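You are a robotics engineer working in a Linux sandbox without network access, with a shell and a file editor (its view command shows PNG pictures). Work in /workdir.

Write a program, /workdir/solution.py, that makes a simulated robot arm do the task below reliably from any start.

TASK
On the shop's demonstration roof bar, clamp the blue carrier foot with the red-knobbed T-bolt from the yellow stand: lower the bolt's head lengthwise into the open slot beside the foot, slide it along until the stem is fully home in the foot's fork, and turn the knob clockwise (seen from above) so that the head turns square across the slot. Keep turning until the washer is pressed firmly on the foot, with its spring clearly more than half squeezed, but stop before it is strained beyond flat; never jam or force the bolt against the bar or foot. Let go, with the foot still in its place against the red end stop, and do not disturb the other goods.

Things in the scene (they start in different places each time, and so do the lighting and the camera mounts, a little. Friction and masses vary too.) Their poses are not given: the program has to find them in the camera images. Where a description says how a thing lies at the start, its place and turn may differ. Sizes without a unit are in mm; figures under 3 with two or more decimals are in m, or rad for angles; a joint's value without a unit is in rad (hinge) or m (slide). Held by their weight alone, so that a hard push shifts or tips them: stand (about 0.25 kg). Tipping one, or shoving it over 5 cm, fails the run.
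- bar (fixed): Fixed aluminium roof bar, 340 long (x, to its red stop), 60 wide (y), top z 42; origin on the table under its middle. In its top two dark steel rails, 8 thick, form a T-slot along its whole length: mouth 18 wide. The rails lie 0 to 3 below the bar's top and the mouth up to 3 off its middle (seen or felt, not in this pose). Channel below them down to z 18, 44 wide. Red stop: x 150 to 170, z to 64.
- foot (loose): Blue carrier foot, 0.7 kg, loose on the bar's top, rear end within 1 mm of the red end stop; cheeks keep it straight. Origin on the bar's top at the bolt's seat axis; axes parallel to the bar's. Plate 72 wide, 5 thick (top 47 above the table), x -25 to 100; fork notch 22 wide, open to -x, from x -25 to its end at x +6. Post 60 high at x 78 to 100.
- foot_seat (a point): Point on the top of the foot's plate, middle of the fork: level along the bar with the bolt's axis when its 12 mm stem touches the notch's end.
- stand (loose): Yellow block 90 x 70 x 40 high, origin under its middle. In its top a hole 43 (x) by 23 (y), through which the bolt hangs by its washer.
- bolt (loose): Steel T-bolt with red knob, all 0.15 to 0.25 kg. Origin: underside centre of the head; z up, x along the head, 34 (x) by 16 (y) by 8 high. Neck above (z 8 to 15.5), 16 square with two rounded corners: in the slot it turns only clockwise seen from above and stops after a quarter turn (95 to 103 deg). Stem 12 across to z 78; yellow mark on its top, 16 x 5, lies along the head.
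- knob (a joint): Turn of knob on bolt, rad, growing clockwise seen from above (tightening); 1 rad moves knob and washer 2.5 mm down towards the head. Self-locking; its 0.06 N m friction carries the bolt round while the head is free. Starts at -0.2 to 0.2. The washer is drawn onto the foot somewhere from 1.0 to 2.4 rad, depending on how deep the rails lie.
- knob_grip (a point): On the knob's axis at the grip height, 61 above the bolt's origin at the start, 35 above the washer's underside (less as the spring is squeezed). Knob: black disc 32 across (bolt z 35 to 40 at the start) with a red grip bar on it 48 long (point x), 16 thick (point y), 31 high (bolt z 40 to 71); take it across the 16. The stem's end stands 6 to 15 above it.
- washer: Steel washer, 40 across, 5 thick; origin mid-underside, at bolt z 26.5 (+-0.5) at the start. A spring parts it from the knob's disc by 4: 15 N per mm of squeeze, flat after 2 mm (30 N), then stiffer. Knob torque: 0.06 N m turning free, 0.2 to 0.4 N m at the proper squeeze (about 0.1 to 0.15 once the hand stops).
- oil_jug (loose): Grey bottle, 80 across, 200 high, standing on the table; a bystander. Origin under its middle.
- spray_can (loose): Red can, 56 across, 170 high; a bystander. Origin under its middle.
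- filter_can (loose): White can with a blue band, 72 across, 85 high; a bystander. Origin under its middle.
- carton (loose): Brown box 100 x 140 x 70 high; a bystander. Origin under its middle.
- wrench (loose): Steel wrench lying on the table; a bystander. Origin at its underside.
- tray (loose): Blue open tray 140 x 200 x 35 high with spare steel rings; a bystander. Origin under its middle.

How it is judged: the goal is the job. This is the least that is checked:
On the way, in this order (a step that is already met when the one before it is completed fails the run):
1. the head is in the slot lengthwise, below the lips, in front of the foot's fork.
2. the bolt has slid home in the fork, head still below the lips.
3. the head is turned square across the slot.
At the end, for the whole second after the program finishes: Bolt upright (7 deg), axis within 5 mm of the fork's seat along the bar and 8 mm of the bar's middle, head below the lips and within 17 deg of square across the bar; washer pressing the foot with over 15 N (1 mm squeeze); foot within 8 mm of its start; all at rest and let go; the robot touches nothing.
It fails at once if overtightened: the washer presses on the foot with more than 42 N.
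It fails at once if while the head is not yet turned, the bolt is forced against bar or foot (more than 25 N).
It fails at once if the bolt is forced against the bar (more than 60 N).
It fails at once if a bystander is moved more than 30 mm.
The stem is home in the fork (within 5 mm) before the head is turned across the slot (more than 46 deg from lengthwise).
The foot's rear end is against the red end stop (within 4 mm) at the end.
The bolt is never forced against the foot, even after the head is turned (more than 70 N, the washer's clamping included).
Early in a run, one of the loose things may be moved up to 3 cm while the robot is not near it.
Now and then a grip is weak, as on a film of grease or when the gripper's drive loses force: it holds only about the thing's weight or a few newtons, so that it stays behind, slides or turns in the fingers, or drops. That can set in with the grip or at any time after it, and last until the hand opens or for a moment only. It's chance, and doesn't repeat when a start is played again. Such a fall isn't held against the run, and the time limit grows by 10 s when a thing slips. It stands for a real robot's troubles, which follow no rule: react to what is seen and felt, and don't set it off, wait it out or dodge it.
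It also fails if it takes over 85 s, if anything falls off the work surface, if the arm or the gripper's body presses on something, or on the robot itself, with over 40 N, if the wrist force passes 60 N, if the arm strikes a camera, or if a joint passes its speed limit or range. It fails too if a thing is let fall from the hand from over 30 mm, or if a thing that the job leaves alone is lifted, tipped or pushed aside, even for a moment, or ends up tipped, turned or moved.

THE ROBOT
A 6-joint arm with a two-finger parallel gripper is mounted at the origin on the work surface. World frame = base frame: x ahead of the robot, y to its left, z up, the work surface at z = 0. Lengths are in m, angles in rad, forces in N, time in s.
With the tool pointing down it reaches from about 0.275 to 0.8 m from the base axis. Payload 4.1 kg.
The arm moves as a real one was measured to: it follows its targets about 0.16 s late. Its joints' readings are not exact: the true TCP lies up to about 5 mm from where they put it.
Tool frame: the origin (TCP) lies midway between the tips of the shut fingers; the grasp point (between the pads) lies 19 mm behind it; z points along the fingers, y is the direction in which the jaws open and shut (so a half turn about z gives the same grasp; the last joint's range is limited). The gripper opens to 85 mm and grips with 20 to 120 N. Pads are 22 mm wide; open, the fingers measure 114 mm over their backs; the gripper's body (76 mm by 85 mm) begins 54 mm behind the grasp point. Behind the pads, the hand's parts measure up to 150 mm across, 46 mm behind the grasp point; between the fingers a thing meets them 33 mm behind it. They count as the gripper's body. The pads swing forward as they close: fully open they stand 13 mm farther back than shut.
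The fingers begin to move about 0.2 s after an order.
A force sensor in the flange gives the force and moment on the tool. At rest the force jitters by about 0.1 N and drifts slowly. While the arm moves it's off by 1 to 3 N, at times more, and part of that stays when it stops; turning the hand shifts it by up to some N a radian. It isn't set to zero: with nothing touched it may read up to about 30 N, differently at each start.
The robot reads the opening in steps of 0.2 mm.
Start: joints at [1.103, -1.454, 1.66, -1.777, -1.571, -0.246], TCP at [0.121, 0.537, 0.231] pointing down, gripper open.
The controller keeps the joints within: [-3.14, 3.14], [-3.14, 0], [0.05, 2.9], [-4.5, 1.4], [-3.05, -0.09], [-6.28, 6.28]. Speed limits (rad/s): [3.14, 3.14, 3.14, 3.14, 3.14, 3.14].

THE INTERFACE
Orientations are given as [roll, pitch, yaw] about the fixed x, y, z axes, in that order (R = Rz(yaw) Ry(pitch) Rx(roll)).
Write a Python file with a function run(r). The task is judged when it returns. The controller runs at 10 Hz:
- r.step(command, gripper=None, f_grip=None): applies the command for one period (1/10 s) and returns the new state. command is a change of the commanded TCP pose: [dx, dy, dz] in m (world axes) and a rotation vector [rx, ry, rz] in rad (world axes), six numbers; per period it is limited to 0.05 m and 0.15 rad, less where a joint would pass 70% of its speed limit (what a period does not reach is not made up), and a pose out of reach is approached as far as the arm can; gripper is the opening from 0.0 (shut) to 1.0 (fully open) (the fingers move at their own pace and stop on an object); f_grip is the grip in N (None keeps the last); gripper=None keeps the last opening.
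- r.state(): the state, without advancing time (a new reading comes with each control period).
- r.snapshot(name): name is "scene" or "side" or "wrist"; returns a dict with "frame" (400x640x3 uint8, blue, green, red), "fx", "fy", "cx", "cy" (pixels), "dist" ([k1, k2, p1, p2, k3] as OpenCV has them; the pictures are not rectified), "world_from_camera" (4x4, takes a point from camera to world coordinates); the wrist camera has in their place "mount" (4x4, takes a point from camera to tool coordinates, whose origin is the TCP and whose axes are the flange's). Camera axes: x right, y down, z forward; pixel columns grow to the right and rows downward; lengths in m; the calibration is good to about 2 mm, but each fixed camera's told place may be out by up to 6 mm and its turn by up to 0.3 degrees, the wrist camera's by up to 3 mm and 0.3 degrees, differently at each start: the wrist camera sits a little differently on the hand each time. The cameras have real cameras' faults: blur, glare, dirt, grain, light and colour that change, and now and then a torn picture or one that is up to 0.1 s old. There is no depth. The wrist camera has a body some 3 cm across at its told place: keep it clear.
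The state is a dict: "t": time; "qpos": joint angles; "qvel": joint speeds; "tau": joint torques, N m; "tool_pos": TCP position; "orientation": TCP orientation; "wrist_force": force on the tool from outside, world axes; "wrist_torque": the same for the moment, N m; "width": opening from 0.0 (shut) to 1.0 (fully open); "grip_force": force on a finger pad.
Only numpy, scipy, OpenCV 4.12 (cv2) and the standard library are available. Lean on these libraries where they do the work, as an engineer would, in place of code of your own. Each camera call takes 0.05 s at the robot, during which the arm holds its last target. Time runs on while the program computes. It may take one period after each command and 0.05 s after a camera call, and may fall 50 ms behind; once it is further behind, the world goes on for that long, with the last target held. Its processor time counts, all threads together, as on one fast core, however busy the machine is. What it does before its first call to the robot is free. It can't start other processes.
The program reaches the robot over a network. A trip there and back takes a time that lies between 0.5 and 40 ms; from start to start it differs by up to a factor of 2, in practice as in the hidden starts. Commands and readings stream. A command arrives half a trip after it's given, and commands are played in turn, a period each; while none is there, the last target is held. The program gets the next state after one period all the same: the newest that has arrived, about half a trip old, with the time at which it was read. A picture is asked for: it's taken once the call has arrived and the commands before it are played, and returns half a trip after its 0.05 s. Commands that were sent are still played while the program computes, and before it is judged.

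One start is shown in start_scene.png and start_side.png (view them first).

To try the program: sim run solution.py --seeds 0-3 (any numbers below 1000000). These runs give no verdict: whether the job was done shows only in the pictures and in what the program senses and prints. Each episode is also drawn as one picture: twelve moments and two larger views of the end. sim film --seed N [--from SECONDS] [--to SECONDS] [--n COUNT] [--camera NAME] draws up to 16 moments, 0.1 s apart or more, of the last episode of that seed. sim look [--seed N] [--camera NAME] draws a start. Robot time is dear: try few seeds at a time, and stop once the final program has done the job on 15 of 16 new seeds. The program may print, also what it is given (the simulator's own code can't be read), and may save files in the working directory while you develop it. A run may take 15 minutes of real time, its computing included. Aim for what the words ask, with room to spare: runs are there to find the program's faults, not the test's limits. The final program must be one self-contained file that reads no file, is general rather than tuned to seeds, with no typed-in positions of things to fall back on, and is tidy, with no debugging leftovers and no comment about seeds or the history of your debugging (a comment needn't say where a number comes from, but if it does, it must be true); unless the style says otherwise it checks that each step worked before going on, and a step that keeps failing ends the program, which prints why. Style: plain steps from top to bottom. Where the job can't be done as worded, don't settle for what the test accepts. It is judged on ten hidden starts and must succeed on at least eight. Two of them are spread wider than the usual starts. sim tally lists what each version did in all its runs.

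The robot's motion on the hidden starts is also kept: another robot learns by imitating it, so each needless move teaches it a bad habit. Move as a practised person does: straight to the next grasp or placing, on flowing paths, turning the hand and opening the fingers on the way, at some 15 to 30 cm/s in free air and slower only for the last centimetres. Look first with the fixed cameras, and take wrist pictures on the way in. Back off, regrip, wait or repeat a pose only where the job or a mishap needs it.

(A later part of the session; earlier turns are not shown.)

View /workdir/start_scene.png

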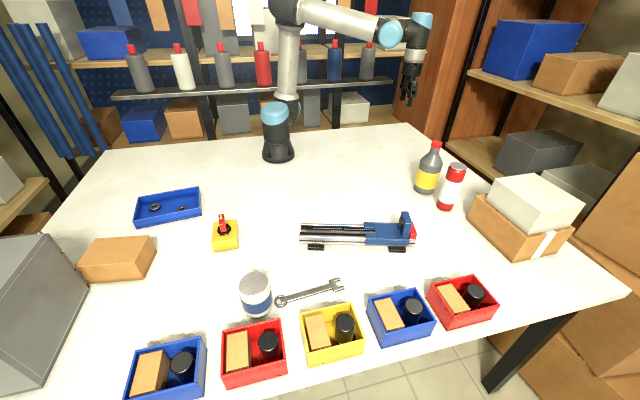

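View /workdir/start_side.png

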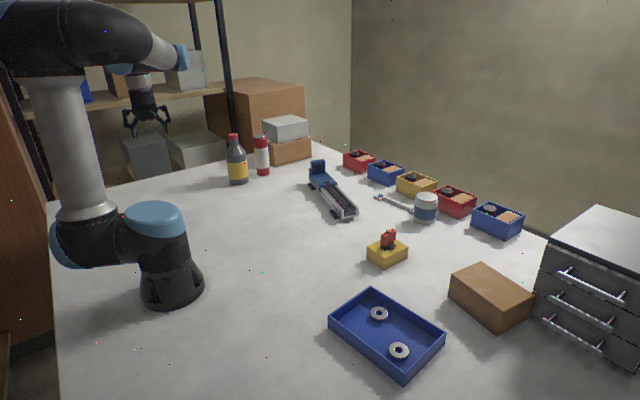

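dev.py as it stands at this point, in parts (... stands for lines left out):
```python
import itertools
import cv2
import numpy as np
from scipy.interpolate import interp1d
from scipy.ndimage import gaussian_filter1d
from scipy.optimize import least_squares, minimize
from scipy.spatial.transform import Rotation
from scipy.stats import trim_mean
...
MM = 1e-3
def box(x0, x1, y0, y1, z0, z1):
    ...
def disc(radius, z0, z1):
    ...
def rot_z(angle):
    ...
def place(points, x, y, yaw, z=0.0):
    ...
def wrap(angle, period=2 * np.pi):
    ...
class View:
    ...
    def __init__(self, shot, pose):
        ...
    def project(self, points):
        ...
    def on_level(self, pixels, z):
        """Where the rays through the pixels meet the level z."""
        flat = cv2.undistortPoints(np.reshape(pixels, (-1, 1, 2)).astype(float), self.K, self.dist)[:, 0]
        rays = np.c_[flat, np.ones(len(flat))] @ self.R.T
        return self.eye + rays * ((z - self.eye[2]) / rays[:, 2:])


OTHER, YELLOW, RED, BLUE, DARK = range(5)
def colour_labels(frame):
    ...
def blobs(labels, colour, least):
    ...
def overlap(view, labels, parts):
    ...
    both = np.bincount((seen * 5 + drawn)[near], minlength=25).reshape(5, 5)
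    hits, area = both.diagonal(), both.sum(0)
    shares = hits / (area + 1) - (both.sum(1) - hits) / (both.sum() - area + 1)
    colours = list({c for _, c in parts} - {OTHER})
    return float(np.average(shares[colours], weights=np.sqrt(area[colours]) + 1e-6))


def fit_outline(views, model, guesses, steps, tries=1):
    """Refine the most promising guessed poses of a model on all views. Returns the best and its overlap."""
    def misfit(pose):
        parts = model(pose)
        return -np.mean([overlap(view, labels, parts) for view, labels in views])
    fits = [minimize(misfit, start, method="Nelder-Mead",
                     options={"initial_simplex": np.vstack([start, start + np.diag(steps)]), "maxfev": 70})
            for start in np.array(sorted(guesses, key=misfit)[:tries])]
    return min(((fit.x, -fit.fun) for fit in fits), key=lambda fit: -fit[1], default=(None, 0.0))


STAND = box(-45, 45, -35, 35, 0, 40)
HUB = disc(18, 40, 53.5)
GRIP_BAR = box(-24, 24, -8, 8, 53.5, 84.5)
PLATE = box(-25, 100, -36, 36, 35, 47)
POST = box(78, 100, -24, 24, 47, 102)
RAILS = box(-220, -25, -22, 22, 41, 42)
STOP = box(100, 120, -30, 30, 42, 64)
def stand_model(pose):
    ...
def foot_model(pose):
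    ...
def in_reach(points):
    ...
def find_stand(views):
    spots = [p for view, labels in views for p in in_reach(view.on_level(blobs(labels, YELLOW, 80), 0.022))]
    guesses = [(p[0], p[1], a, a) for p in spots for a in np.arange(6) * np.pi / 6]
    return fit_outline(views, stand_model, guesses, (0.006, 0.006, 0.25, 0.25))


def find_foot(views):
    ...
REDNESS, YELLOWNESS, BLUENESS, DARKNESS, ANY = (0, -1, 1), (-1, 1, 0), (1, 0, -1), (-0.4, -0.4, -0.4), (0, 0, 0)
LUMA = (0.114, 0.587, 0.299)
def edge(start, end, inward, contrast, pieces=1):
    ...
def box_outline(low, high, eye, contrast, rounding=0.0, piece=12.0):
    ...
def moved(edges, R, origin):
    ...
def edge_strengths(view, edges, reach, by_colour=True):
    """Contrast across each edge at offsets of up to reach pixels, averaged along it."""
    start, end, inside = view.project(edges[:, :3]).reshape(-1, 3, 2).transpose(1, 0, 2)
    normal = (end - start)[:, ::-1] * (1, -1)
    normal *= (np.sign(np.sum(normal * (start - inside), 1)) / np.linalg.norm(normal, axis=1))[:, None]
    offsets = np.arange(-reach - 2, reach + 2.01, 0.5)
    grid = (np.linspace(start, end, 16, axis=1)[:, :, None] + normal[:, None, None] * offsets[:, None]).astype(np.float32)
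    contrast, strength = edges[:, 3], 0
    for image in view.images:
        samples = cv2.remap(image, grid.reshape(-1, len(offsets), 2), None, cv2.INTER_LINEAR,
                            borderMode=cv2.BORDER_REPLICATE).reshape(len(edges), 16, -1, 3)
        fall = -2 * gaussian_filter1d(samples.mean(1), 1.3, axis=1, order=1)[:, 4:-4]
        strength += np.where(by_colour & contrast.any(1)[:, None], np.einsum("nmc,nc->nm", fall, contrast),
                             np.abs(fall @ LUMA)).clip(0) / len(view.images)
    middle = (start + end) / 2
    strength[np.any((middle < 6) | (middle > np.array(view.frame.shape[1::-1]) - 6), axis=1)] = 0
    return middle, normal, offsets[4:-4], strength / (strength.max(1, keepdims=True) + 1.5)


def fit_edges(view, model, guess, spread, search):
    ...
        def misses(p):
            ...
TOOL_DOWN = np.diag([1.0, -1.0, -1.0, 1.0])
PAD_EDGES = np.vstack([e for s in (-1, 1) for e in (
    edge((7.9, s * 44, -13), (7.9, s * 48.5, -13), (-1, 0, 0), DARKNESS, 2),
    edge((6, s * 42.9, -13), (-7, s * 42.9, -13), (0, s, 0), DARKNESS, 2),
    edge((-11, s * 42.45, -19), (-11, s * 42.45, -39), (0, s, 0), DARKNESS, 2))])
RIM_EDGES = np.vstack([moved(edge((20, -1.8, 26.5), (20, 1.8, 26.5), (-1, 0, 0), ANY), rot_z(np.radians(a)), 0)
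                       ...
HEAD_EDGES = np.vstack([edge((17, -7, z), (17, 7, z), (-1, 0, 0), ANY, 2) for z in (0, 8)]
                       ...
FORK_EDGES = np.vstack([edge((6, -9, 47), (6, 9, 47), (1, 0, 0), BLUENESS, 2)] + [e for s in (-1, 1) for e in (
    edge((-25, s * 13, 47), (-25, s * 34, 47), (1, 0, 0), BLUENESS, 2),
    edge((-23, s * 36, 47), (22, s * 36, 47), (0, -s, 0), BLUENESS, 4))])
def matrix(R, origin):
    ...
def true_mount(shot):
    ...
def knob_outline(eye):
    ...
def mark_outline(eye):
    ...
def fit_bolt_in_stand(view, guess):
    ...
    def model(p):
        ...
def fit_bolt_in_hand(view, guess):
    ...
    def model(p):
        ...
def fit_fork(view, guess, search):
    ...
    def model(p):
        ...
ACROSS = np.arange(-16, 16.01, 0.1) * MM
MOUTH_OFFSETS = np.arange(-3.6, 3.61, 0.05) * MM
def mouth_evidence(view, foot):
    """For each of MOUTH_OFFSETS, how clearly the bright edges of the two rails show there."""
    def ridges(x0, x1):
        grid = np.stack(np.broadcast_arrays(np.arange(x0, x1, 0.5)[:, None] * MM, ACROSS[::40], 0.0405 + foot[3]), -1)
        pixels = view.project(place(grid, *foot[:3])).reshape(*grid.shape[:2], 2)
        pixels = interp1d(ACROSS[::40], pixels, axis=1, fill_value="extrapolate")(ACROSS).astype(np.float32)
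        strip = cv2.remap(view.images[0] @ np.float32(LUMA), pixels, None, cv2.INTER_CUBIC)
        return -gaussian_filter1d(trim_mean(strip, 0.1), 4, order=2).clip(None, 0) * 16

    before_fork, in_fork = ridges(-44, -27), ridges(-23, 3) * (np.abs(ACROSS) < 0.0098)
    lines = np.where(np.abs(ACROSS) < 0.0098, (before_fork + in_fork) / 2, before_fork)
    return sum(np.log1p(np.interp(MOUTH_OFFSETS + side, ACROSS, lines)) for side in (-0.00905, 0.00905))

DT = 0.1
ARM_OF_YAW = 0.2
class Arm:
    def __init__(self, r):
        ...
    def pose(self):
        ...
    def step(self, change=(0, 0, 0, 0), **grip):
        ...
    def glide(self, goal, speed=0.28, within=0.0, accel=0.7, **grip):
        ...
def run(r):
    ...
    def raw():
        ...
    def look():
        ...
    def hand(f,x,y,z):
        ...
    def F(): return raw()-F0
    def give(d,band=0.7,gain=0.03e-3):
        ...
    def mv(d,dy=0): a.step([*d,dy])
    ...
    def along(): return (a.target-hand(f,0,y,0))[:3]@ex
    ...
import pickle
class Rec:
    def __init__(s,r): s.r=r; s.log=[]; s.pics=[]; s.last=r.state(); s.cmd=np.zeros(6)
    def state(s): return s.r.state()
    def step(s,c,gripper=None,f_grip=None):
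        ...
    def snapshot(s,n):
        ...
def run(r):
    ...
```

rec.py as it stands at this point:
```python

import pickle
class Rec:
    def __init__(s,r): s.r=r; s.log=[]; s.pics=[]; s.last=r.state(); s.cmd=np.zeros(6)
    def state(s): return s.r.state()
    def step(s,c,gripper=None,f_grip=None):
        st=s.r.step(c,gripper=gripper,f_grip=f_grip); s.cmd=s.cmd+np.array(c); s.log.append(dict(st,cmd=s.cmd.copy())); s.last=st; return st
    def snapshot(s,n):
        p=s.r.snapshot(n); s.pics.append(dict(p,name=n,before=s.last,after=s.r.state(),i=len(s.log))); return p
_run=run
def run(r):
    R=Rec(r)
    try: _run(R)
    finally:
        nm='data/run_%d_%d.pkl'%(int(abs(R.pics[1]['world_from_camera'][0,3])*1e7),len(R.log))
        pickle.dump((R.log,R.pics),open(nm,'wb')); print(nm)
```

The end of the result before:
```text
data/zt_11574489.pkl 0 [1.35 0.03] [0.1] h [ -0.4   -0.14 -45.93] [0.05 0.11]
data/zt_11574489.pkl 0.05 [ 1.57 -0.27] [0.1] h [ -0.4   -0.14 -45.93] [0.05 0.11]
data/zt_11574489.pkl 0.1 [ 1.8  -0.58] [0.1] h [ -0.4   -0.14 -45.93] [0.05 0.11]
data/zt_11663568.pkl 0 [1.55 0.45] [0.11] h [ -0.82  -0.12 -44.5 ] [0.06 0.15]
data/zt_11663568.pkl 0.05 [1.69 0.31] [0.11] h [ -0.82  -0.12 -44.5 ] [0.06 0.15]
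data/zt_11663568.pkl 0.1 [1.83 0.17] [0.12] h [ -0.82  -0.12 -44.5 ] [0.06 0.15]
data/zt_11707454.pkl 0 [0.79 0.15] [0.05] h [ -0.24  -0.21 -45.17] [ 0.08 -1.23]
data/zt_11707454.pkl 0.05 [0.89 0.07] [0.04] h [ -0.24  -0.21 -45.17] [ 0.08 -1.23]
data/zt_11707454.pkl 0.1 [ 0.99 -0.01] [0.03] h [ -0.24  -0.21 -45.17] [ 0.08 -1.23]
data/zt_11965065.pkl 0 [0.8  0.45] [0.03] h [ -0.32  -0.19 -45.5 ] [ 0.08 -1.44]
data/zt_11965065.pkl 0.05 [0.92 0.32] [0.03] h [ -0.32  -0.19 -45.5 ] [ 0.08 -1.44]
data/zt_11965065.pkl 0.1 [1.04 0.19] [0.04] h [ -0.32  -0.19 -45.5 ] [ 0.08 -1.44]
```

```bash
cd /workdir; cat > solution.py <<'E'
"""Clamp the carrier foot on the roof bar with the T-bolt from the stand.

The fixed cameras find the stand and the foot; the wrist camera measures the bolt and the slot on the way in.
The contacts are made by feel. The squeeze of the spring is measured as the way the knob goes down after the
washer has met the foot, because the sensor's torque about the vertical drifts too much as the hand turns.

Lengths are in m and angles in rad, except where shapes are described, which is in mm. A yaw is
anticlockwise seen from above. The bolt's height is that of its head's underside with the knob at zero.
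"""
import itertools
from dataclasses import dataclass

import cv2
import numpy as np
from scipy.interpolate import interp1d
from scipy.ndimage import gaussian_filter1d
from scipy.optimize import least_squares, minimize
from scipy.spatial.transform import Rotation
from scipy.stats import trim_mean

cv2.setNumThreads(1)

MM = 1e-3
DT = 0.1
UP = np.array([0.0, 0.0, 1.0])

# Heights of the bolt.
IN_STAND = 13.5 * MM
ON_FLOOR = 18 * MM              # head on the floor of the channel
ON_FOOT = 20.5 * MM             # washer on the foot
SLIDING = 21.7 * MM             # washer above the foot, head below the deepest lips
CARRYING = 110 * MM

ENTRY = -53 * MM                # where the head goes in, from the seat along the bar
GRASP_HEIGHT = 45.5 * MM        # fingertips above the bolt's origin, clear of the knob's disc
SAG = 0.7 * MM                  # how much lower the bolt hangs than where it was gripped
GRIP = 60.0
HALF_OPEN = 0.5

THREAD = 2.5 * MM               # per rad
LOADED_THREAD = 2.0 * MM        # per rad while the spring is squeezed and the head's contact yields
SQUEEZE = 1.55 * MM
PULL = 12.0                     # N that hold the head up against the lips
HEAD_STIFFNESS = 45e3           # N/m from the hand to the head's contact
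WASHER_STIFFNESS = 11e3         # N/m from the hand through the spring to the foot
SENSOR_TO_HEAD = 0.28


class Failed(Exception):
    """The job cannot go on."""


class Slipped(Exception):
    """The bolt is not where the hand took it, and has to be gripped afresh."""


# ---------------------------------------------------------------- geometry

def rot_z(angle):
    c, s = np.cos(angle), np.sin(angle)
    return np.array([[c, -s, 0], [s, c, 0], [0, 0, 1]])


def matrix(R, origin):
    return np.block([[R, np.reshape(origin, (3, 1))], [0, 0, 0, 1]])


def place(points, x, y, yaw, z=0.0):
    return points @ rot_z(yaw).T + (x, y, z)


def wrap(angle, period=2 * np.pi):
    return (angle + period / 2) % period - period / 2


def box(x0, x1, y0, y1, z0, z1):
    return np.array(list(itertools.product((x0, x1), (y0, y1), (z0, z1)))) * MM


def cylinder(radius, z0, z1):
    a = np.linspace(0, 2 * np.pi, 12, endpoint=False)
    return np.vstack([np.c_[radius * np.cos(a), radius * np.sin(a), np.full(12, z)] for z in (z0, z1)]) * MM


class View:
    """One or more pictures taken from the same camera pose."""

    def __init__(self, shots, pose):
        shot = shots[0]
        self.frame = shot["frame"]
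        self.images = [s["frame"].astype(np.float32) for s in shots]
        self.K = np.array([[shot["fx"], 0, shot["cx"]], [0, shot["fy"], shot["cy"]], [0, 0, 1]])
        self.dist = np.asarray(shot["dist"], float)
        self.R, self.eye = pose[:3, :3], pose[:3, 3]

    def project(self, points):
        local = (np.reshape(points, (-1, 3)) - self.eye) @ self.R
        return cv2.projectPoints(local, np.zeros(3), np.zeros(3), self.K, self.dist)[0][:, 0]

    def on_level(self, pixels, z):
        """Where the rays through the pixels meet the level z."""
        if len(pixels) == 0:
            return np.empty((0, 3))
        flat = cv2.undistortPoints(np.reshape(pixels, (-1, 1, 2)).astype(float), self.K, self.dist)[:, 0]
        rays = np.c_[flat, np.ones(len(flat))] @ self.R.T
        return self.eye + rays * ((z - self.eye[2]) / rays[:, 2:])


# ---------------------------------------------------------------- rough poses from coloured outlines

OTHER, YELLOW, RED, BLUE, DARK = range(5)

STAND = box(-45, 45, -35, 35, 0, 40)
HUB = cylinder(18, 26.5, 40)
GRIP_BAR = box(-24, 24, -8, 8, 40, 71)
PLATE = box(-25, 100, -36, 36, 35, 47)
POST = box(78, 100, -24, 24, 47, 102)
STOP = box(100, 120, -30, 30, 42, 64)
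RAILS = box(-220, -25, -22, 22, 41, 42)


def colour_labels(frame):
    """Label each pixel with its colour, after balancing the colours on the pale table."""
    image = cv2.GaussianBlur(frame, (0, 0), 0.8)
    some = image[::6, ::6].reshape(-1, 3).astype(float)
    grey = some.mean(1)
    pale = some[(grey >= np.percentile(grey, 60)) & (some.max(1) < 250)]
    white = np.median(pale, axis=0) + 1 if len(pale) > 50 else np.full(3, 250.0)
    h, s, v = cv2.split(cv2.cvtColor(cv2.transform(image, np.diag(white.min() / white)), cv2.COLOR_BGR2HSV))
    labels = np.zeros(h.shape, np.uint8)
    labels[v < 0.5 * white.min()] = DARK
    labels[(h >= 21) & (h <= 40) & (s > 70) & (v > 25)] = YELLOW
    labels[((h <= 8) | (h >= 168)) & (s > 70) & (v > 18)] = RED
    labels[(h >= 98) & (h <= 125) & (s > 50) & (v > 0.12 * white.min())] = BLUE
    return labels


def spots(view, labels, colour, least_area, z):
    """The middles, within the arm's reach, of the patches of a colour, taken to lie at the level z."""
    _, _, stats, centres = cv2.connectedComponentsWithStats((labels == colour).astype(np.uint8))
    points = view.on_level(centres[1:][stats[1:, cv2.CC_STAT_AREA] >= least_area], z)
    return [p[:2] for p in points if p[0] > 0 and 0.25 < np.hypot(p[0], p[1]) < 0.85]


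def overlap(view, labels, parts):
    """How much more (up to 1) convex parts, painted in order, have their colours than their surroundings."""
    pixels = view.project(np.vstack([points for points, _ in parts])).clip(-2000, 2000)
    low = np.maximum(pixels.min(0).astype(int) - 5, 0)
    high = np.minimum(pixels.max(0).astype(int) + 6, labels.shape[::-1])
    if np.any(high - low < 3):
        return 0.0
    seen = labels[low[1]:high[1], low[0]:high[0]]
    drawn = np.zeros_like(seen)
    corners = np.round((pixels - low) * 16).astype(np.int32)
    for part, (_, colour) in zip(np.split(corners, np.cumsum([len(points) for points, _ in parts])), parts):
        cv2.fillConvexPoly(drawn, cv2.convexHull(part), colour, shift=4)
    near = cv2.dilate(drawn, np.ones((11, 11), np.uint8)) > 0
    counts = np.bincount((seen * 5 + drawn)[near], minlength=25).reshape(5, 5)
    hits, area = counts.diagonal(), counts.sum(0)
    shares = hits / (area + 1) - (counts.sum(1) - hits) / (counts.sum() - area + 1)
    colours = list({colour for _, colour in parts} - {OTHER})
    return float(np.average(shares[colours], weights=np.sqrt(area[colours]) + 1e-6))


def fit_outline(views, model, guesses, steps, tries=1):
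    """Refine the most promising guessed poses of a model on all views. Returns the best and its overlap."""
    def misfit(pose):
        parts = model(pose)
        return -np.mean([overlap(view, labels, parts) for view, labels in views])

    fits = [minimize(misfit, start, method="Nelder-Mead",
                     options={"initial_simplex": np.vstack([start, start + np.diag(steps)]),
                              "maxfev": 18 * len(steps)})
            for start in np.array(sorted(guesses, key=misfit)[:tries])]
    return max(((fit.x, -fit.fun) for fit in fits), key=lambda fit: fit[1], default=(None, 0.0))


def stand_model(pose):
    x, y, yaw, knob_yaw = pose
    return [(place(STAND, x, y, yaw), YELLOW), (place(HUB, x, y, 0, IN_STAND), OTHER),
            (place(GRIP_BAR, x, y, knob_yaw, IN_STAND), RED)]


def foot_model(pose):
    return [(place(PLATE, *pose), BLUE), (place(POST, *pose), BLUE)]


def bar_model(pose):
    return [(place(RAILS, *pose), DARK), (place(STOP, *pose), RED)] + foot_model(pose)


# ---------------------------------------------------------------- fine poses from edges

# Contrasts, as weights of blue, green and red, that fall when stepping outwards over an edge.
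REDNESS, YELLOWNESS, BLUENESS, DARKNESS, ANY = (0, -1, 1), (-1, 1, 0), (1, 0, -1), (-0.4, -0.4, -0.4), (0, 0, 0)
LUMA = np.float32((0.114, 0.587, 0.299))


def edge(start, end, inward, contrast, pieces=1):
    """A straight edge cut into pieces, each as four rows: start, end, a point inside, contrast."""
    cuts = np.linspace(start, end, pieces + 1)
    return np.array([[a * MM, b * MM, ((a + b) / 2 + inward) * MM, contrast] for a, b in zip(cuts, cuts[1:])])


def moved(edges, R, origin):
    return np.concatenate([edges[:, :3] @ R.T + origin, edges[:, 3:]], axis=1)


def box_outline(low, high, eye, contrast, rounding, piece):
    """The edges that outline a box with rounded corners for a camera at eye."""
    centre, half = np.add(low, high) / 2, np.subtract(high, low) / 2
    edges = []
    for (i, j, k), sj, sk in itertools.product(((0, 1, 2), (1, 2, 0), (2, 0, 1)), (-1, 1), (-1, 1)):
        along, corner = np.eye(3)[i], sj * np.eye(3)[j] + sk * np.eye(3)[k]
        sight = eye - centre - corner * half
        length = half[i] - rounding - 0.7
        if (sj * sight[j] > 0) != (sk * sight[k] > 0) and length > 1:
            out = np.cross(along, sight)
            out *= np.sign(out @ corner) / np.linalg.norm(out)
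            middle = centre + corner * (half - rounding) + out * rounding
            pieces = max(1, round(2 * length / piece))
            edges.append(edge(middle - along * length, middle + along * length, -out, contrast, pieces))
    return np.vstack(edges)


PAD_EDGES = np.vstack([e for s in (-1, 1) for e in (
    edge((9.45, s * 44, -13), (9.45, s * 48.5, -13), (-1, 0, 0), DARKNESS, 2),
    edge((7, s * 42.9, -13), (-6, s * 42.9, -13), (0, s, 0), DARKNESS, 2),
    edge((-9.45, s * 42.45, -19), (-9.45, s * 42.45, -39), (0, s, 0), DARKNESS, 2))])
WASHER_EDGES = np.vstack([moved(edge((20, -1.8, 26.5), (20, 1.8, 26.5), (-1, 0, 0), ANY), rot_z(a), 0)
                          for a in np.radians((-60, -45, -30, 30, 45, 60))])
HEAD_EDGES = np.vstack([edge((17, -7, z), (17, 7, z), (-1, 0, 0), ANY, 2) for z in (0, 8)]
                       + [edge((17, s * 8, 0.5), (17, s * 8, 7.5), (0, -s, 0), ANY) for s in (-1, 1)]
                       + [edge((17, s * 8, 8), (13, s * 8, 8), (0, -s, 0), ANY) for s in (-1, 1)])
FORK_EDGES = np.vstack([edge((6, -9, 47), (6, 9, 47), (1, 0, 0), BLUENESS, 2)] + [e for s in (-1, 1) for e in (
    edge((-25, s * 13, 47), (-25, s * 34, 47), (1, 0, 0), BLUENESS, 2),
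    edge((-23, s * 36, 47), (22, s * 36, 47), (0, -s, 0), BLUENESS, 4))])


def edge_strengths(view, edges, reach, by_colour=True):
    """The contrast across each edge, averaged along it, at offsets of up to reach pixels."""
    start, end, inside = view.project(edges[:, :3]).reshape(-1, 3, 2).transpose(1, 0, 2)
    normal = (end - start)[:, ::-1] * (1, -1)
    normal *= (np.sign(np.sum(normal * (start - inside), 1)) / np.linalg.norm(normal, axis=1))[:, None]
    offsets = np.arange(-reach - 2, reach + 2.01, 0.5)
    grid = np.linspace(start, end, 16, axis=1)[:, :, None] + normal[:, None, None] * offsets[:, None]
    grid = grid.reshape(-1, len(offsets), 2).astype(np.float32)
    contrast, strength = edges[:, 3], 0
    for image in view.images:
        samples = cv2.remap(image, grid, None, cv2.INTER_LINEAR, borderMode=cv2.BORDER_REPLICATE)
        fall = -2 * gaussian_filter1d(samples.reshape(len(edges), 16, -1, 3).mean(1), 1.3, axis=1, order=1)[:, 4:-4]
        strength += np.where(by_colour & contrast.any(1)[:, None], np.einsum("nmc,nc->nm", fall, contrast),
                             np.abs(fall @ LUMA)).clip(0) / len(view.images)
    middle = (start + end) / 2
    strength[np.any((middle < 6) | (middle > np.array(view.frame.shape[1::-1]) - 6), axis=1)] = 0
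    return middle, normal, offsets[4:-4], strength / (strength.max(1, keepdims=True) + 1.5)


def fit_edges(view, model, guess, spread, search):
    """Fit a model's edges to a view. Returns its parameters and the share of edges that agree.

    spread is how far each parameter may be from the guess, search how many pixels the whole may lie off.
    The edges are caught by colour and then settled by brightness, which the cameras resolve more finely.
    """
    guess = params = np.array(guess, float)
    _, normal, offsets, strength = edge_strengths(view, model(params), 1.5 * search)
    shifts = np.stack(np.meshgrid(*[np.arange(-search, search + 1)] * 2), -1).reshape(-1, 2)
    blurred = gaussian_filter1d(strength, 2.5, axis=1)
    shift = shifts[np.argmax(sum(np.interp(shifts @ n, offsets, s) for n, s in zip(normal, blurred)))]
    for reach in (5, 3, 2, 1.5):
        middle, normal, offsets, strength = edge_strengths(view, model(params), reach + np.ceil(np.hypot(*shift)),
                                                           by_colour=reach > 2)
        nearness = np.exp(-((offsets - (normal @ shift)[:, None]) / reach) ** 2)
        peak = np.argmax(strength * nearness, axis=1).clip(1, len(offsets) - 2)
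        before, top, after = (strength[np.arange(len(peak)), peak + i] for i in (-1, 0, 1))
        found = offsets[peak] + 0.25 * ((after - before) / np.maximum(2 * top - before - after, 1e-6)).clip(-2, 2)
        weight = top * (top > 0.25) / 0.3

        def misses(p):
            return np.sum((view.project(model(p)[:, :2].mean(1)) - middle) * normal, 1) - found

        base = misses(params)
        slope = np.column_stack([(misses(params + nudge) - base) / 0.01 for nudge in np.diag(spread) * 0.01])
        A = np.vstack([slope * weight[:, None], np.eye(len(guess))])
        b = np.r_[base * weight, (params - guess) / spread]
        step = least_squares(lambda d: A @ d + b, np.linalg.lstsq(A, -b, rcond=None)[0], lambda d: A,
                             loss="cauchy", f_scale=0.6 * reach, max_nfev=12).x
        params, shift = params + step * spread, np.zeros(2)
    return params, float(np.mean((np.abs(misses(params)) < 1) & (weight > 0)))


def fit_bolt(view, guess, held, head_shows=False, tilt=0.01):
    """Fit the bolt's x, y, z, roll, pitch, knob yaw and the knob's clockwise turn on the bolt."""
    eye = (view.eye - guess[:3]) @ rot_z(guess[5]) / MM
    bar = box_outline((-24, -8, 40), (24, 8, 71), eye, REDNESS, 1.5, 12)
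    if held:
        x, _, z = bar[:, :2].mean(1).T / MM
        bar = bar[(x > 12) | ((x < -12) & (z > 65))]
    on_knob = np.vstack([bar, WASHER_EDGES])
    on_stem = box_outline((-8, -2.5, 78), (8, 2.5, 80.5), eye @ rot_z(guess[6]), YELLOWNESS, 0.1, 5)
    if head_shows:
        on_stem = np.vstack([on_stem, HEAD_EDGES])

    def model(p):
        R = rot_z(p[5]) @ Rotation.from_rotvec((p[3], p[4], 0)).as_matrix()
        return np.vstack([moved(on_knob, R, p[:3]), moved(on_stem, R @ rot_z(p[6]), p[:3] + UP * THREAD * p[6])])

    spread = (0.004, 0.002, 0.004, 0.004, tilt, 0.01, 0.1) if held else (0.01, 0.01, 0.01, 0.004, tilt, 0.15, 0.15)
    return fit_edges(view, model, guess, np.array(spread), 10)


def knob_turn(view, x, y, z, knob_yaw):
    """The knob's clockwise turn on the bolt, roughly, from the direction of the yellow mark."""
    grid = np.stack(np.meshgrid(np.arange(-16, 16.1, 0.5), np.arange(-6.5, 6.6, 0.5), 83.0), -1) * MM
    pixels = view.project(place(grid, x, y, knob_yaw, z)).reshape(*grid.shape[:2], 2).astype(np.float32)
    yellow = cv2.GaussianBlur(cv2.remap(view.images[0], pixels, None, cv2.INTER_LINEAR) @ np.float32(YELLOWNESS),
                              (0, 0), 1)
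    m = cv2.moments((yellow > np.mean(np.percentile(yellow, (35, 92)))).astype(np.uint8))
    return 1.1 + wrap(np.arctan2(2 * m["mu11"], m["mu20"] - m["mu02"]) / 2 - 1.1, np.pi)


ACROSS = np.linspace(-16, 16, 321) * MM
MOUTH_OFFSETS = np.linspace(-3.6, 3.6, 145) * MM


def mouth_evidence(view, fork, clear_from):
    """For each of MOUTH_OFFSETS, how clearly the bright edges of the two rails show there."""
    def ridges(x0, x1):
        grid = np.stack(np.broadcast_arrays(np.arange(x0, x1, 0.5 * MM)[:, None], ACROSS[::40], 40.5 * MM), -1)
        pixels = view.project(place(grid, *fork)).reshape(*grid.shape[:2], 2)
        pixels = interp1d(ACROSS[::40], pixels, axis=1)(ACROSS).astype(np.float32)
        strip = cv2.remap(view.images[0] @ LUMA, pixels, None, cv2.INTER_CUBIC)
        return -16 * gaussian_filter1d(trim_mean(strip, 0.1), 4, order=2).clip(None, 0)

    before_fork = ridges(np.clip(clear_from, -70 * MM, -32 * MM), -27 * MM)
    lines = np.where(np.abs(ACROSS) < 9.8 * MM, (before_fork + ridges(-23 * MM, 3 * MM)) / 2, before_fork)
    return sum(np.log1p(np.interp(MOUTH_OFFSETS + side, ACROSS, lines)) for side in (-9 * MM, 9 * MM))


# ---------------------------------------------------------------- the robot

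class Robot:
    """The arm with its hand pointing down. A pose is the fingertips' x, y, z and the hand's yaw."""

    SCALE = np.array([1, 1, 1, 0.2])        # a rad of turn counts as 0.2 m of way
    ACCELERATION = 0.7

    def __init__(self, r):
        self.r = r
        self.state = r.state()
        self.target = np.r_[self.state["tool_pos"], self.state["orientation"][2]]
        self.velocity = np.zeros(4)
        self.mount = None
        self.holding = False
        self.no_load = np.zeros(3)

    def pose(self):
        return np.r_[self.state["tool_pos"], self.target[3] + wrap(self.state["orientation"][2] - self.target[3])]

    def opening(self):
        return self.state["width"] * 85 * MM

    def step(self, shift=(0, 0, 0), turn=0.0, **grip):
        self.state = self.r.step([*shift, 0, 0, turn], **grip)
        self.target = self.target + (*shift, turn)
        self.velocity = np.r_[shift, turn] / DT
        if self.holding and not 13.5 * MM < self.opening() < 17.5 * MM:
            raise Slipped(f"the fingers stand {self.opening() / MM:.0f} mm apart")

    def glide(self, goal, speed=0.28, within=1e-5, **grip):
        """Move towards a pose. The speed left on coming within the given way flows into the next move."""
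        gain = self.ACCELERATION * DT
        while (far := np.linalg.norm(left := (goal - self.target) * self.SCALE)) > within:
            pace = min(speed, far / DT, np.sqrt(2 * self.ACCELERATION * far + gain ** 2 / 4) - gain / 2)
            now = self.velocity * self.SCALE
            change = left / far * pace - now
            change *= min(1, 1.5 * gain / (np.linalg.norm(change) + 1e-9))
            move = (now + change) / self.SCALE * DT
            self.step(move[:3], move[3], **grip)

    def force(self):
        """The force on the bolt. Sideways it is taken from the moments, which drift far less as the hand turns."""
        moment = self.state["wrist_torque"] / SENSOR_TO_HEAD
        return np.array([-moment[1], moment[0], self.state["wrist_force"][2]]) - self.no_load

    def tare(self, share=1.0):
        self.no_load = self.no_load + share * self.force()

    def give(self, direction, slack=0.7):
        """A shift that yields to the sideways force along a direction."""
        force = self.force() @ direction
        return direction * np.sign(force) * max(abs(force) - slack, 0) * 0.03 * MM

    def look(self):
        """A wrist picture and its view in the world."""
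        tool = matrix(Rotation.from_euler("xyz", self.state["orientation"]).as_matrix(), self.state["tool_pos"])
        shot = self.r.snapshot("wrist")
        return shot, View([shot], tool @ self.mount)

    def in_hand(self, shots):
        """Wrist pictures as a view in the hand's frame: origin at the fingertips, x to the camera's side, z up."""
        return View(shots, np.diag([1, -1, -1, 1]) @ self.mount)


@dataclass
class Bolt:
    """The bolt standing upright somewhere."""
    x: float
    y: float
    z: float
    knob_yaw: float
    turn: float = 0.0           # of the knob on the bolt, clockwise
    sure: bool = True           # its height is known from what it rests on


@dataclass
class Hold:
    """The bolt in the hand."""
    fit: np.ndarray             # as fit_bolt gives it, in the hand's frame
    drop: float                 # from the fingertips down to the bolt
    turn: float
    sure: bool

    def axis(self):
        """Where the bolt's axis is in the hand, at the height of the rails and the fork."""
        return np.array([self.fit[0] + 25 * MM * self.fit[4], self.fit[1] - 5 * MM * self.fit[3], 0])


@dataclass
class Bar:
    """The foot's seat and the slot under it, and the knob's yaw that clamps it, once that is known."""
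    x: float
    y: float
    yaw: float
    mouth: float = 0.0
    clamped_yaw: float = None

    def axes(self):
        return rot_z(self.yaw).T

    def local(self, point):
        return self.axes() @ (np.asarray(point) - (self.x, self.y, 0))

    def hand_pose(self, hold, along, z):
        """The hand's pose that puts the bolt at a height and a place along the slot, its head lengthwise."""
        yaw = self.yaw - hold.turn
        point = place(np.array([along, self.mouth, z + hold.drop]), self.x, self.y, self.yaw)
        return np.r_[point - rot_z(yaw) @ hold.axis(), yaw]

    def bolt_place(self, hold, pose):
        """Where the held bolt is in the bar's frame for a pose of the hand."""
        return self.local(pose[:3] + rot_z(pose[3]) @ hold.axis() - UP * hold.drop)


# ---------------------------------------------------------------- looking

def calibrate_wrist_camera(robot):
    """Correct the wrist camera's mount by where it sees the open fingers."""
    for _ in range(4):
        shot = robot.r.snapshot("wrist")
        error, agree = fit_edges(View([shot], shot["mount"]), lambda p: moved(PAD_EDGES, rot_z(p[3]), p[:3]),
                                 np.zeros(4), np.array([0.003, 0.003, 0.003, 0.005]), 14)
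        if agree > 0.7:
            robot.mount = np.linalg.inv(matrix(rot_z(error[3]), error[:3])) @ shot["mount"]
            return
    print("The fingers are not seen clearly: using the wrist camera's mount as told.")
    robot.mount = shot["mount"]


def fixed_views(robot):
    shots = [robot.r.snapshot(name) for name in ("scene", "side")]
    return [(View([shot], shot["world_from_camera"]), colour_labels(shot["frame"])) for shot in shots]


def survey(robot):
    """Find the bolt in its stand and the foot on its bar with the fixed cameras."""
    for _ in range(4):
        views = fixed_views(robot)
        guesses = [(*p, a, a) for view in views for p in spots(*view, YELLOW, 80, 22 * MM)
                   for a in np.arange(6) * np.pi / 6]
        stand, stand_overlap = fit_outline(views, stand_model, guesses, (0.006, 0.006, 0.25, 0.25))
        guesses = [(*(p - 0.05 * rot_z(a)[:2, 0]), a) for p in spots(*views[0], BLUE, 150, 52 * MM)
                   for a in np.arange(16) * np.pi / 8]
        foot, foot_overlap = fit_outline(views, bar_model, guesses, (0.008, 0.008, 0.15), tries=2)
        if stand_overlap > 0.4 and foot_overlap > 0.28:
            # Of the equal yaws, take the one that leaves the last joint room for all the turning.
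            roomy = np.arctan2(foot[1], foot[0]) + 2.2
            bar = Bar(foot[0], foot[1], roomy + wrap(foot[2] - roomy))
            return Bolt(stand[0], stand[1], IN_STAND, bar.yaw + wrap(stand[3] - bar.yaw, np.pi)), bar
    raise Failed("the fixed cameras do not find the stand and the foot")


def sight_bolt(robot, expected):
    """Find the upright bolt in a wrist picture, near where it is expected. None if it is not there."""
    _, view = robot.look()
    labels = colour_labels(view.frame)
    guesses = [(*p, expected.knob_yaw + a) for p in spots(view, labels, RED, 150, expected.z + 60 * MM)
               for a in (-0.5, 0, 0.5) if np.hypot(*(p - (expected.x, expected.y))) < 0.07]
    pose, fit = fit_outline([(view, labels)], lambda p: [(place(GRIP_BAR, *p, expected.z), RED)], guesses,
                            (0.003, 0.003, 0.2))
    if fit < 0.4:
        return None
    x, y, yaw = pose
    fit, agree = fit_bolt(view, np.array([x, y, expected.z, 0, 0, yaw, knob_turn(view, x, y, expected.z, yaw)]), False)
    return Bolt(*fit[:3], *fit[5:]) if agree > 0.5 else None


def sight_slot(robot, view, bar, hold, first):
    """Update the foot's pose from a wrist view. Returns the evidence for the mouth's offset, or None."""
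    guess = (bar.x, bar.y, bar.yaw)
    if first:
        guess, _ = fit_outline([(view, colour_labels(view.frame))], foot_model, [guess], (0.008, 0.008, 0.08))
    fork, agree = fit_edges(view, lambda p: moved(FORK_EDGES, rot_z(p[2]), (p[0], p[1], p[3])), (*guess, 0),
                            np.array([0.02, 0.02, 0.15, 0.008]), 14)
    if agree < 0.7:
        return None
    bar.x, bar.y, bar.yaw = fork[:3]
    head_tip = place(hold.axis() + (17 * MM, 0, -hold.drop), *robot.pose()[[0, 1, 3, 2]])
    hidden_to = bar.local(view.on_level(view.project(head_tip), 40 * MM)[0])[0]
    return mouth_evidence(view, fork, hidden_to + 4 * MM)


def has_moved(view, before, after):
    """Whether two fits of the held bolt differ by more than their noise."""
    marks = np.array([[24, 0, 40], [0, 0, 80]]) * MM
    pixels = [view.project(Rotation.from_rotvec((p[3], p[4], 0)).apply(marks) + p[:3]) for p in (before, after)]
    return np.linalg.norm(pixels[0] - pixels[1], axis=1).max() > 2.2


def follow_bolt(robot, hold, shots, head_shows=True):
    """Measure the held bolt in wrist pictures. If it has slid, the hold is set anew and is no longer sure."""
    view = robot.in_hand(shots)
    fit, agree = fit_bolt(view, hold.fit, True, head_shows)
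    if agree > 0.55 and not has_moved(view, hold.fit, fit):
        return fit
    view = robot.in_hand([robot.look()[0]])
    guesses = [hold.fit + (x, 0, z, 0, 0, 0, 0) for x, z in np.array([(0, 0), (0, -8), (0, -16), (0, 8), (-6, 0)]) * MM]
    fit, agree = max((fit_bolt(view, guess, True, head_shows, tilt=0.08) for guess in guesses), key=lambda f: f[1])
    if agree < 0.45:
        raise Slipped("the bolt is not seen between the fingers")
    if has_moved(view, hold.fit, fit):
        print(f"The bolt has moved in the fingers by {np.round((fit - hold.fit)[[0, 2]] / MM, 1)} mm.")
        hold.fit, hold.drop, hold.sure = fit, hold.drop + hold.fit[2] - fit[2], False
    return fit


# ---------------------------------------------------------------- the steps of the job

def above(bolt, height):
    """The hand's pose at a height above where it grips the bolt."""
    return np.array([bolt.x, bolt.y, bolt.z + GRASP_HEIGHT + height, bolt.knob_yaw])


def approach_stand(robot, bolt):
    """Travel over the other goods and come down on the bolt, sighting it twice on the way."""
    robot.glide(above(bolt, 0.18), within=0.13)
    for height, speed, within in ((0.09, 0.28, 0.04), (0.0, 0.17, 0.045)):
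        robot.glide(above(bolt, 0.08), speed, within=0.025 if height == 0 else 0.05)
        robot.glide(above(bolt, height), speed, within)
        seen = sight_bolt(robot, bolt)
        bolt = Bolt(seen.x, seen.y, IN_STAND, seen.knob_yaw, seen.turn) if seen else bolt
    for _ in range(3):
        if seen:
            return Bolt(seen.x, seen.y, IN_STAND, seen.knob_yaw, seen.turn)
        robot.glide(above(bolt, 0.05))
        robot.step()
        seen = sight_bolt(robot, bolt)
    raise Failed("the wrist camera does not find the bolt in the stand")


def grip(robot, bolt):
    """Take the knob across its bar and measure how the bolt sits in the hand."""
    robot.glide(above(bolt, 0), 0.13, gripper=HALF_OPEN, f_grip=GRIP)
    for _ in range(12):
        robot.step(gripper=0.0)
        if robot.opening() < 17 * MM:
            break
    robot.holding = True
    robot.step()
    drop = robot.pose()[2] - bolt.z
    view = robot.in_hand([robot.look()[0]])
    fit, _ = fit_bolt(view, np.array([0, 0, -drop, 0, 0, 0, bolt.turn]), True)
    return Hold(fit, drop + SAG, bolt.turn, bolt.sure)


def carry_to_slot(robot, hold, bar):
    """Lift the bolt clear and take it towards the slot, measuring its head against the passing table."""
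    robot.glide(np.r_[robot.target[:2], CARRYING + hold.drop, robot.target[3]], within=0.05)
    goal = bar.hand_pose(hold, -0.12, CARRYING)
    way = max(np.linalg.norm((goal - robot.target) * Robot.SCALE) - 0.05, 0)
    shots = []
    for share in (0.8, 0.55, 0.3):
        robot.glide(goal, within=0.05 + share * way)
        shots.append(robot.look()[0])
    robot.glide(goal, within=0.05)
    hold.fit = follow_bolt(robot, hold, shots)
    hold.turn = (2 * hold.fit[6] + hold.turn) / 3


def align_with_slot(robot, hold, bar):
    """Come down along the bar to just above the mouth, correcting the aim with each picture."""
    path = [(-0.09, 0.085, 0.25, 0.025), (-0.066, 0.063, 0.12, 0.006), (ENTRY - 2 * MM, 0.051, 0.05, 0.002)]
    evidence, sightings = 0, 0
    for count, (along, z, speed, within) in enumerate(path + [(ENTRY - 2 * MM, 0.051, 0.05, 1e-5)] * 4):
        robot.glide(bar.hand_pose(hold, along, z), speed, within)
        shot, view = robot.look()
        seen = sight_slot(robot, view, bar, hold, first=sightings == 0)
        if seen is not None:
            evidence, sightings = evidence + seen, sightings + 1
            bar.mouth = MOUTH_OFFSETS[np.argmax(evidence)]
        if count > 0:
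            follow_bolt(robot, hold, [shot])
        if seen is not None and count >= 2 and sightings >= 2:
            return
    raise Failed("the wrist camera does not find the foot's fork")


def lower_into_slot(robot, hold, bar):
    """Lower the head through the mouth, slowly where it could meet the rails. If it does, try beside."""
    across = bar.axes()[1]
    margin = 1 * MM if hold.sure else 2.5 * MM
    for beside, twist in ((0, 0), (0.8, 0), (-0.8, 0), (0, 0.04), (0, -0.04), (1.8, 0), (-1.8, 0), (2.8, 0), (-2.8, 0)):
        start = bar.hand_pose(hold, ENTRY, 42.8 * MM + margin) + (*(across * beside * MM), twist)
        robot.glide(start, 0.03)
        for share in (1, 0.5):
            robot.step(-UP * 0.5 * MM)
            robot.tare(share)
        while (z := robot.target[2] - hold.drop) > SLIDING + 1e-6 and robot.force()[2] < 4:
            pace = 0.55 * MM if z > 38.5 * MM - margin else 3 * MM
            robot.step(robot.give(across) - UP * min(pace, z - SLIDING))
        if z < 25 * MM:
            bar.mouth = bar.bolt_place(hold, robot.target)[1]
            return
        print("The head has met the rails: trying again beside.")
        robot.glide(np.r_[robot.target[:2], start[2:]], 0.03)
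    raise Failed("the head does not go into the slot")


def check_hold(robot, hold):
    follow_bolt(robot, hold, [robot.look()[0]], head_shows=False)
    if not hold.sure:
        raise Slipped("the bolt's height in the hand is not known well enough")


def slide_home(robot, hold, bar):
    """Slide the bolt along the slot until its stem presses the foot against the stop, then ease off."""
    along, across, _ = bar.axes()
    check_hold(robot, hold)
    checked = False
    while robot.force() @ along > -6:
        x = bar.bolt_place(hold, robot.target)[0]
        if x > 7 * MM:
            raise Slipped("the end of the fork is not felt")
        # Go slowly where the washer comes over the fork's tips, and where the stem arrives.
        if x < -44.1 * MM:
            pace = min(3 * MM, -44 * MM - x)
        elif -40.5 * MM < x < -2.6 * MM:
            pace = min(5.5 * MM, np.linalg.norm(robot.velocity[:2]) * DT + 2.5 * MM, -2.5 * MM - x)
        else:
            pace = 0.8 * MM
        robot.step(along * pace + robot.give(across))
    short = -bar.bolt_place(hold, robot.pose())[0]
    robot.step(along * ((robot.pose() - robot.target)[:3] @ along - 0.6 * MM))
    if short > 3 * MM:
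        raise Slipped(f"the bolt is held up {short / MM:.0f} mm before the seat")
    check_hold(robot, hold)


def feel_foot(robot, hold, bar):
    """Press the washer lightly on the foot. Returns the hand's height at which it just touches."""
    along, across, _ = bar.axes()
    robot.step()
    while robot.force()[2] < 4:
        if robot.target[2] - hold.drop < ON_FOOT - 2.5 * MM:
            raise Slipped("the foot is not felt under the washer")
        robot.step(robot.give(along) + robot.give(across) - UP * 0.35 * MM)
    robot.step()
    touching = robot.pose()[2] + robot.force()[2] / WASHER_STIFFNESS
    robot.step(UP * (touching + 0.5 * MM - robot.target[2]))
    return touching


def turn_knob(robot, hold, bar, angle, rise=0.0):
    """One period's clockwise turn about the bolt's axis, yielding sideways."""
    along, across, _ = bar.axes()
    orbit = (rot_z(robot.target[3]) - rot_z(robot.target[3] - angle)) @ hold.axis()
    robot.step(orbit + robot.give(along, 1.5) + robot.give(across, 1.5) + UP * rise, -angle)


def head_angle(bar, knob_yaw, turn):
    """How far the head is turned clockwise from lengthwise."""
    return 0.9 + wrap(bar.yaw - knob_yaw - turn - 0.9, np.pi)


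def turn_head_across(robot, hold, bar):
    """Turn the knob until the head it carries round has reached its stop, and see that it has."""
    start = robot.target[3]
    goal = start - (1.85 - head_angle(bar, start, hold.turn))
    for _ in range(2):
        while (left := robot.target[3] - goal) > 1e-6:
            turn_knob(robot, hold, bar, min(left, 0.14, -robot.velocity[3] * DT + 0.05))
        yaw = robot.pose()[3]
        turn = knob_turn(robot.in_hand([robot.look()[0]]), *hold.fit[:3], 0)
        if head_angle(bar, yaw, turn) > 1.25:
            return
        print("The head has not come round: turning back and trying again.")
        while (left := start - robot.target[3]) > 1e-6:
            turn_knob(robot, hold, bar, -min(left, 0.1))
    raise Failed("the head does not turn across the slot")


def draw_head_up(robot, hold, bar):
    """Raise the bolt until its head lies against the lips."""
    rate = 0.04 if hold.turn < 0.4 else 0.0
    for _ in range(12):
        if -robot.force()[2] > 7:
            return
        turn_knob(robot, hold, bar, rate, 0.65 * MM - rate * THREAD)
    raise Slipped("the lips are not felt above the head")


def screw_down(robot, hold, bar, touching):
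    """Screw the knob down, the hand following it, until the spring is squeezed by SQUEEZE.

    While the head is held up against the lips, the knob's height tells how much turn is left. After a slip
    (touching is None) the knob is turned on to the yaw that was found before.
    """
    wanted_pull = 0.0 if touching is None else PULL
    estimates = []
    for count in range(80):
        pull = -robot.force()[2]
        if touching is not None:
            if pull > 0.7 * PULL:
                gap = robot.pose()[2] - pull / HEAD_STIFFNESS - touching
                left = max(gap, 0) / THREAD + (min(gap, 0) + SQUEEZE) / LOADED_THREAD
                estimates.append(robot.pose()[3] - left)
            elif pull < 0.4 * PULL or count - len(estimates) > 5:
                raise Slipped("the pull on the knob is lost")
            if len(estimates) >= 3:
                bar.clamped_yaw = np.median(estimates[-3:])
        left = np.inf if bar.clamped_yaw is None else robot.target[3] - bar.clamped_yaw
        if left < 0.01:
            return
        angle = min(0.04 if bar.clamped_yaw is None else 0.1, 0.025 + 0.3 * left, left)
        thread = THREAD if left > SQUEEZE / LOADED_THREAD else LOADED_THREAD
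        turn_knob(robot, hold, bar, angle, (wanted_pull - pull) * 0.018 * MM - angle * thread)
    raise Failed("the knob does not come down")


def let_go(robot):
    """Ease the hand's pull and open the fingers."""
    ease = 0.5 * (robot.pose()[2] - robot.target[2]) if robot.holding else 0.0
    robot.holding = False
    robot.step(UP * np.clip(ease, -1 * MM, 0), gripper=HALF_OPEN)
    for _ in range(10):
        if robot.opening() > 35 * MM:
            return
        robot.step()
    raise Failed("the fingers do not open")


def find_again(robot, hold, bar, last):
    """After a slip, let go and find where the bolt stands: between the fingers, or where it was taken from."""
    hand = robot.pose()
    let_go(robot)
    robot.step()
    x, y, _ = hand[:3] + rot_z(hand[3]) @ hold.axis()
    for expected in (Bolt(x, y, min(hand[2] - hold.drop, 42 * MM), hand[3]), Bolt(x, y, ON_FOOT, hand[3]), last):
        if bolt := sight_bolt(robot, expected):
            break
    else:
        raise Failed("the bolt has fallen over")
    along, across, _ = bar.local((bolt.x, bolt.y, 0))
    if abs(across) < 8 * MM and -0.22 < along < 0.01 and bolt.z < 31 * MM:
        bolt.z = ON_FOOT if along > -41 * MM else ON_FLOOR - THREAD * bolt.turn
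    elif abs(bolt.z - IN_STAND) < 6 * MM:
        bolt.z = IN_STAND
    else:
        bolt.sure = False
    return bolt


def clamp(robot, bolt, hold, bar):
    """Do what is left of the job for a bolt that has just been gripped."""
    along, across, _ = bar.local((bolt.x, bolt.y, 0))
    in_slot = bolt.sure and abs(across) < 8 * MM and -0.22 < along < 0.01
    if in_slot:
        robot.tare()
    else:
        carry_to_slot(robot, hold, bar)
        align_with_slot(robot, hold, bar)
        lower_into_slot(robot, hold, bar)
    if bar.clamped_yaw is not None:
        return screw_down(robot, hold, bar, None)
    if in_slot:
        robot.glide(np.r_[robot.target[:2], SLIDING + hold.drop, robot.target[3]], 0.02)
        robot.step()
        robot.tare()
    if not in_slot or head_angle(bar, bolt.knob_yaw, bolt.turn) < 0.4:
        slide_home(robot, hold, bar)
    touching = feel_foot(robot, hold, bar)
    turn_head_across(robot, hold, bar)
    draw_head_up(robot, hold, bar)
    screw_down(robot, hold, bar, touching)


def withdraw(robot, hold, bar):
    """Let go, rise clear of the knob, and see that the bolt stands in the seat with its head across."""
    x, y, _ = robot.pose()[:3] + rot_z(robot.target[3]) @ hold.axis()
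    let_go(robot)
    top = robot.target + (0, 0, 0.07, 0)
    robot.glide(top, within=0.06)
    bolt = sight_bolt(robot, Bolt(x, y, ON_FOOT, robot.target[3]))
    robot.glide(top)
    if bolt is None:
        raise Failed("the bolt is not seen after letting go")
    off_seat, angle = bar.local((bolt.x, bolt.y, 0))[0], head_angle(bar, bolt.knob_yaw, bolt.turn)
    if abs(off_seat) > 5 * MM or abs(angle - np.pi / 2) > 0.35:
        raise Failed(f"the bolt ends {off_seat / MM:.1f} mm from the seat, its head at {np.degrees(angle):.0f} deg")
    print(f"Clamped: {off_seat / MM:.1f} mm from the seat, head at {np.degrees(angle):.0f} deg to the slot.")


def run(r):
    robot = Robot(r)
    try:
        calibrate_wrist_camera(robot)
        bolt, bar = survey(robot)
        bolt = approach_stand(robot, bolt)
        for _ in range(5):
            hold = Hold(np.zeros(7), GRASP_HEIGHT, bolt.turn, False)
            try:
                hold = grip(robot, bolt)
                clamp(robot, bolt, hold, bar)
                break
            except Slipped as why:
                print(f"Gripping afresh: {why}.")
                bolt = find_again(robot, hold, bar, bolt)
        else:
            raise Failed("the bolt keeps slipping")
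        withdraw(robot, hold, bar)
    except Failed as why:
        print(f"Stopped: {why}.")
E
cat > rec.py <<'E'

import pickle,functools
INJECT=None
class Rec:
    def __init__(s,r): s.r=r; s.log=[]; s.pics=[]; s.last=r.state(); s.cmd=np.zeros(6); s.phase=''; s.n=0; s.ev=[]; s.g=1.0; s.over=[]; s.done=False
    def state(s): return s.r.state()
    def step(s,c,gripper=None,f_grip=None):
        s.n+=1
        if gripper is not None: s.g=gripper
        if INJECT and not s.done:
            ph,n,seq=INJECT[s.key%len(INJECT)]
            if s.phase==ph and s.n>=n: s.over=list(seq)+[None]; s.done=True; print('INJECT',ph,n,seq,s.last['t'])
        if s.over:
            g=s.over.pop(0); gripper=s.g if g is None or s.g>0 else g
        st=s.r.step(c,gripper=gripper,f_grip=f_grip); s.cmd=s.cmd+np.array(c); s.log.append(dict(st,cmd=s.cmd.copy(),phase=s.phase)); s.last=st; return st
    def snapshot(s,n):
        p=s.r.snapshot(n); s.pics.append(dict(p,name=n,before=s.last,after=s.r.state(),i=len(s.log),phase=s.phase))
        if n=='scene': s.key=int(abs(p['world_from_camera'][0,3])*1e7)
        return p
_R=[None]
def _wrap(name,phase=True):
    f=globals()[name]
    def g(*a,**k):
        R=_R[0]
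        if phase: R.phase=name;R.n=0;R.ev.append(('start',name,R.last['t']))
        out=f(*a,**k)
        if name in('fit_bolt','fit_edges','fit_outline','knob_turn','feel_foot','sight_bolt'): R.ev.append(('out',name,R.phase,len(R.pics)-1,repr(out) if name=='sight_bolt' else out))
        if name=='feel_foot': R.touch=out;print('touch err %.2f'%((out-a[1].drop-ON_FOOT)*1e3),'mouth %.2f'%(a[2].mouth*1e3),'turn %.3f'%a[1].turn,'axis',(a[1].axis()*1e3).round(2))
        if name=='screw_down' and a[3] is not None: print('end depth %.2f'%((a[3]-a[0].pose()[2]-a[0].force()[2]/HEAD_STIFFNESS)*1e3),'lag %.2f'%((a[0].pose()[3]-a[0].target[3])*2))
        return out
    globals()[name]=g
for _n in('survey','approach_stand','grip','carry_to_slot','align_with_slot','lower_into_slot','slide_home','feel_foot','turn_head_across','draw_head_up','screw_down','find_again','withdraw'): _wrap(_n)
for _n in('fit_bolt','fit_edges','fit_outline','knob_turn','sight_bolt'): _wrap(_n,False)
_run=run
def run(r):
    R=_R[0]=Rec(r)
    try: _run(R)
    finally:
        nm='data/run_%d_%d.pkl'%(R.key,len(R.log))
        print(' '.join('%s@%.1f'%(e[1][:6],e[2]) for e in R.ev if e[0]=='start'))
        pickle.dump((R.log,R.pics),open(nm,'wb')); pickle.dump(R.ev,open(nm.replace('run_','ev_'),'wb')); print(nm)
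E
mkdir -p old; mv data/run_* data/est_* data/zt_* old/; cat solution.py rec.py > dev.py; sim run dev.py --seeds 10-12
```

```text
seed 10: ran (19.84 s, 0.2 s of it while the program computed)
  peaks (forces smoothed over 0.04 s; joint_speed as a share of its limit): {'wrist_N': 13.54, 'joint_speed': 0.44}
  printed:
    touch err -0.10 mouth -1.65 turn -0.105 axis [0.3  0.16 0.  ]
    end depth 0.50 lag 0.11
    Stopped: the bolt ends -11.9 mm from the seat, its head at 98 deg.
    survey@0.0 approa@0.0 grip@4.4 carry_@5.3 align_@7.2 lower_@8.3 slide_@10.4 feel_f@12.8 turn_h@13.8 draw_h@15.3 screw_@15.8 withdr@17.6
    data/run_11663568_175.pkl
seed 11: ran (18.59 s, 0.23 s of it while the program computed)
  peaks (forces smoothed over 0.04 s; joint_speed as a share of its limit): {'wrist_N': 12.94, 'joint_speed': 0.44}
  printed:
    touch err 0.87 mouth -1.40 turn -0.081 axis [-0.41 -0.17  0.  ]
    end depth 0.46 lag 0.14
    Stopped: the bolt ends -12.3 mm from the seat, its head at 117 deg.
    survey@0.0 approa@0.0 grip@3.8 carry_@4.8 align_@6.4 lower_@7.6 slide_@9.9 feel_f@12.0 turn_h@12.8 draw_h@14.3 screw_@14.7 withdr@16.3
    data/run_11579364_162.pkl
seed 12: ran (22.71 s, 0.44 s of it while the program computed)
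  peaks (forces smoothed over 0.04 s; joint_speed as a share of its limit): {'wrist_N': 15.63, 'joint_speed': 0.44}
  printed:
    The bolt has moved in the fingers by [ 0.2 -3. ] mm.
    Gripping afresh: the bolt's height in the hand is not known well enough.
    touch err -0.25 mouth -1.30 turn 0.051 axis [ 0.09 -0.11  0.  ]
    end depth 0.89 lag 0.13
    Stopped: the bolt ends -12.8 mm from the seat, its head at 96 deg.
    survey@0.0 approa@0.0 grip@4.5 carry_@5.5 align_@7.8 lower_@9.2 slide_@11.7 find_a@11.7 grip@12.3 slide_@13.5 feel_f@15.8 turn_h@16.8 draw_h@18.3 screw_@18.8 withdr@20.5
    data/run_11697061_199.pkl
seed 10 drawn, picture: /workdir/pics/film_31_10.png
seed 11 drawn, picture: /workdir/pics/film_31_11.png
seed 12 drawn, picture: /workdir/pics/film_31_12.png
3 run
```

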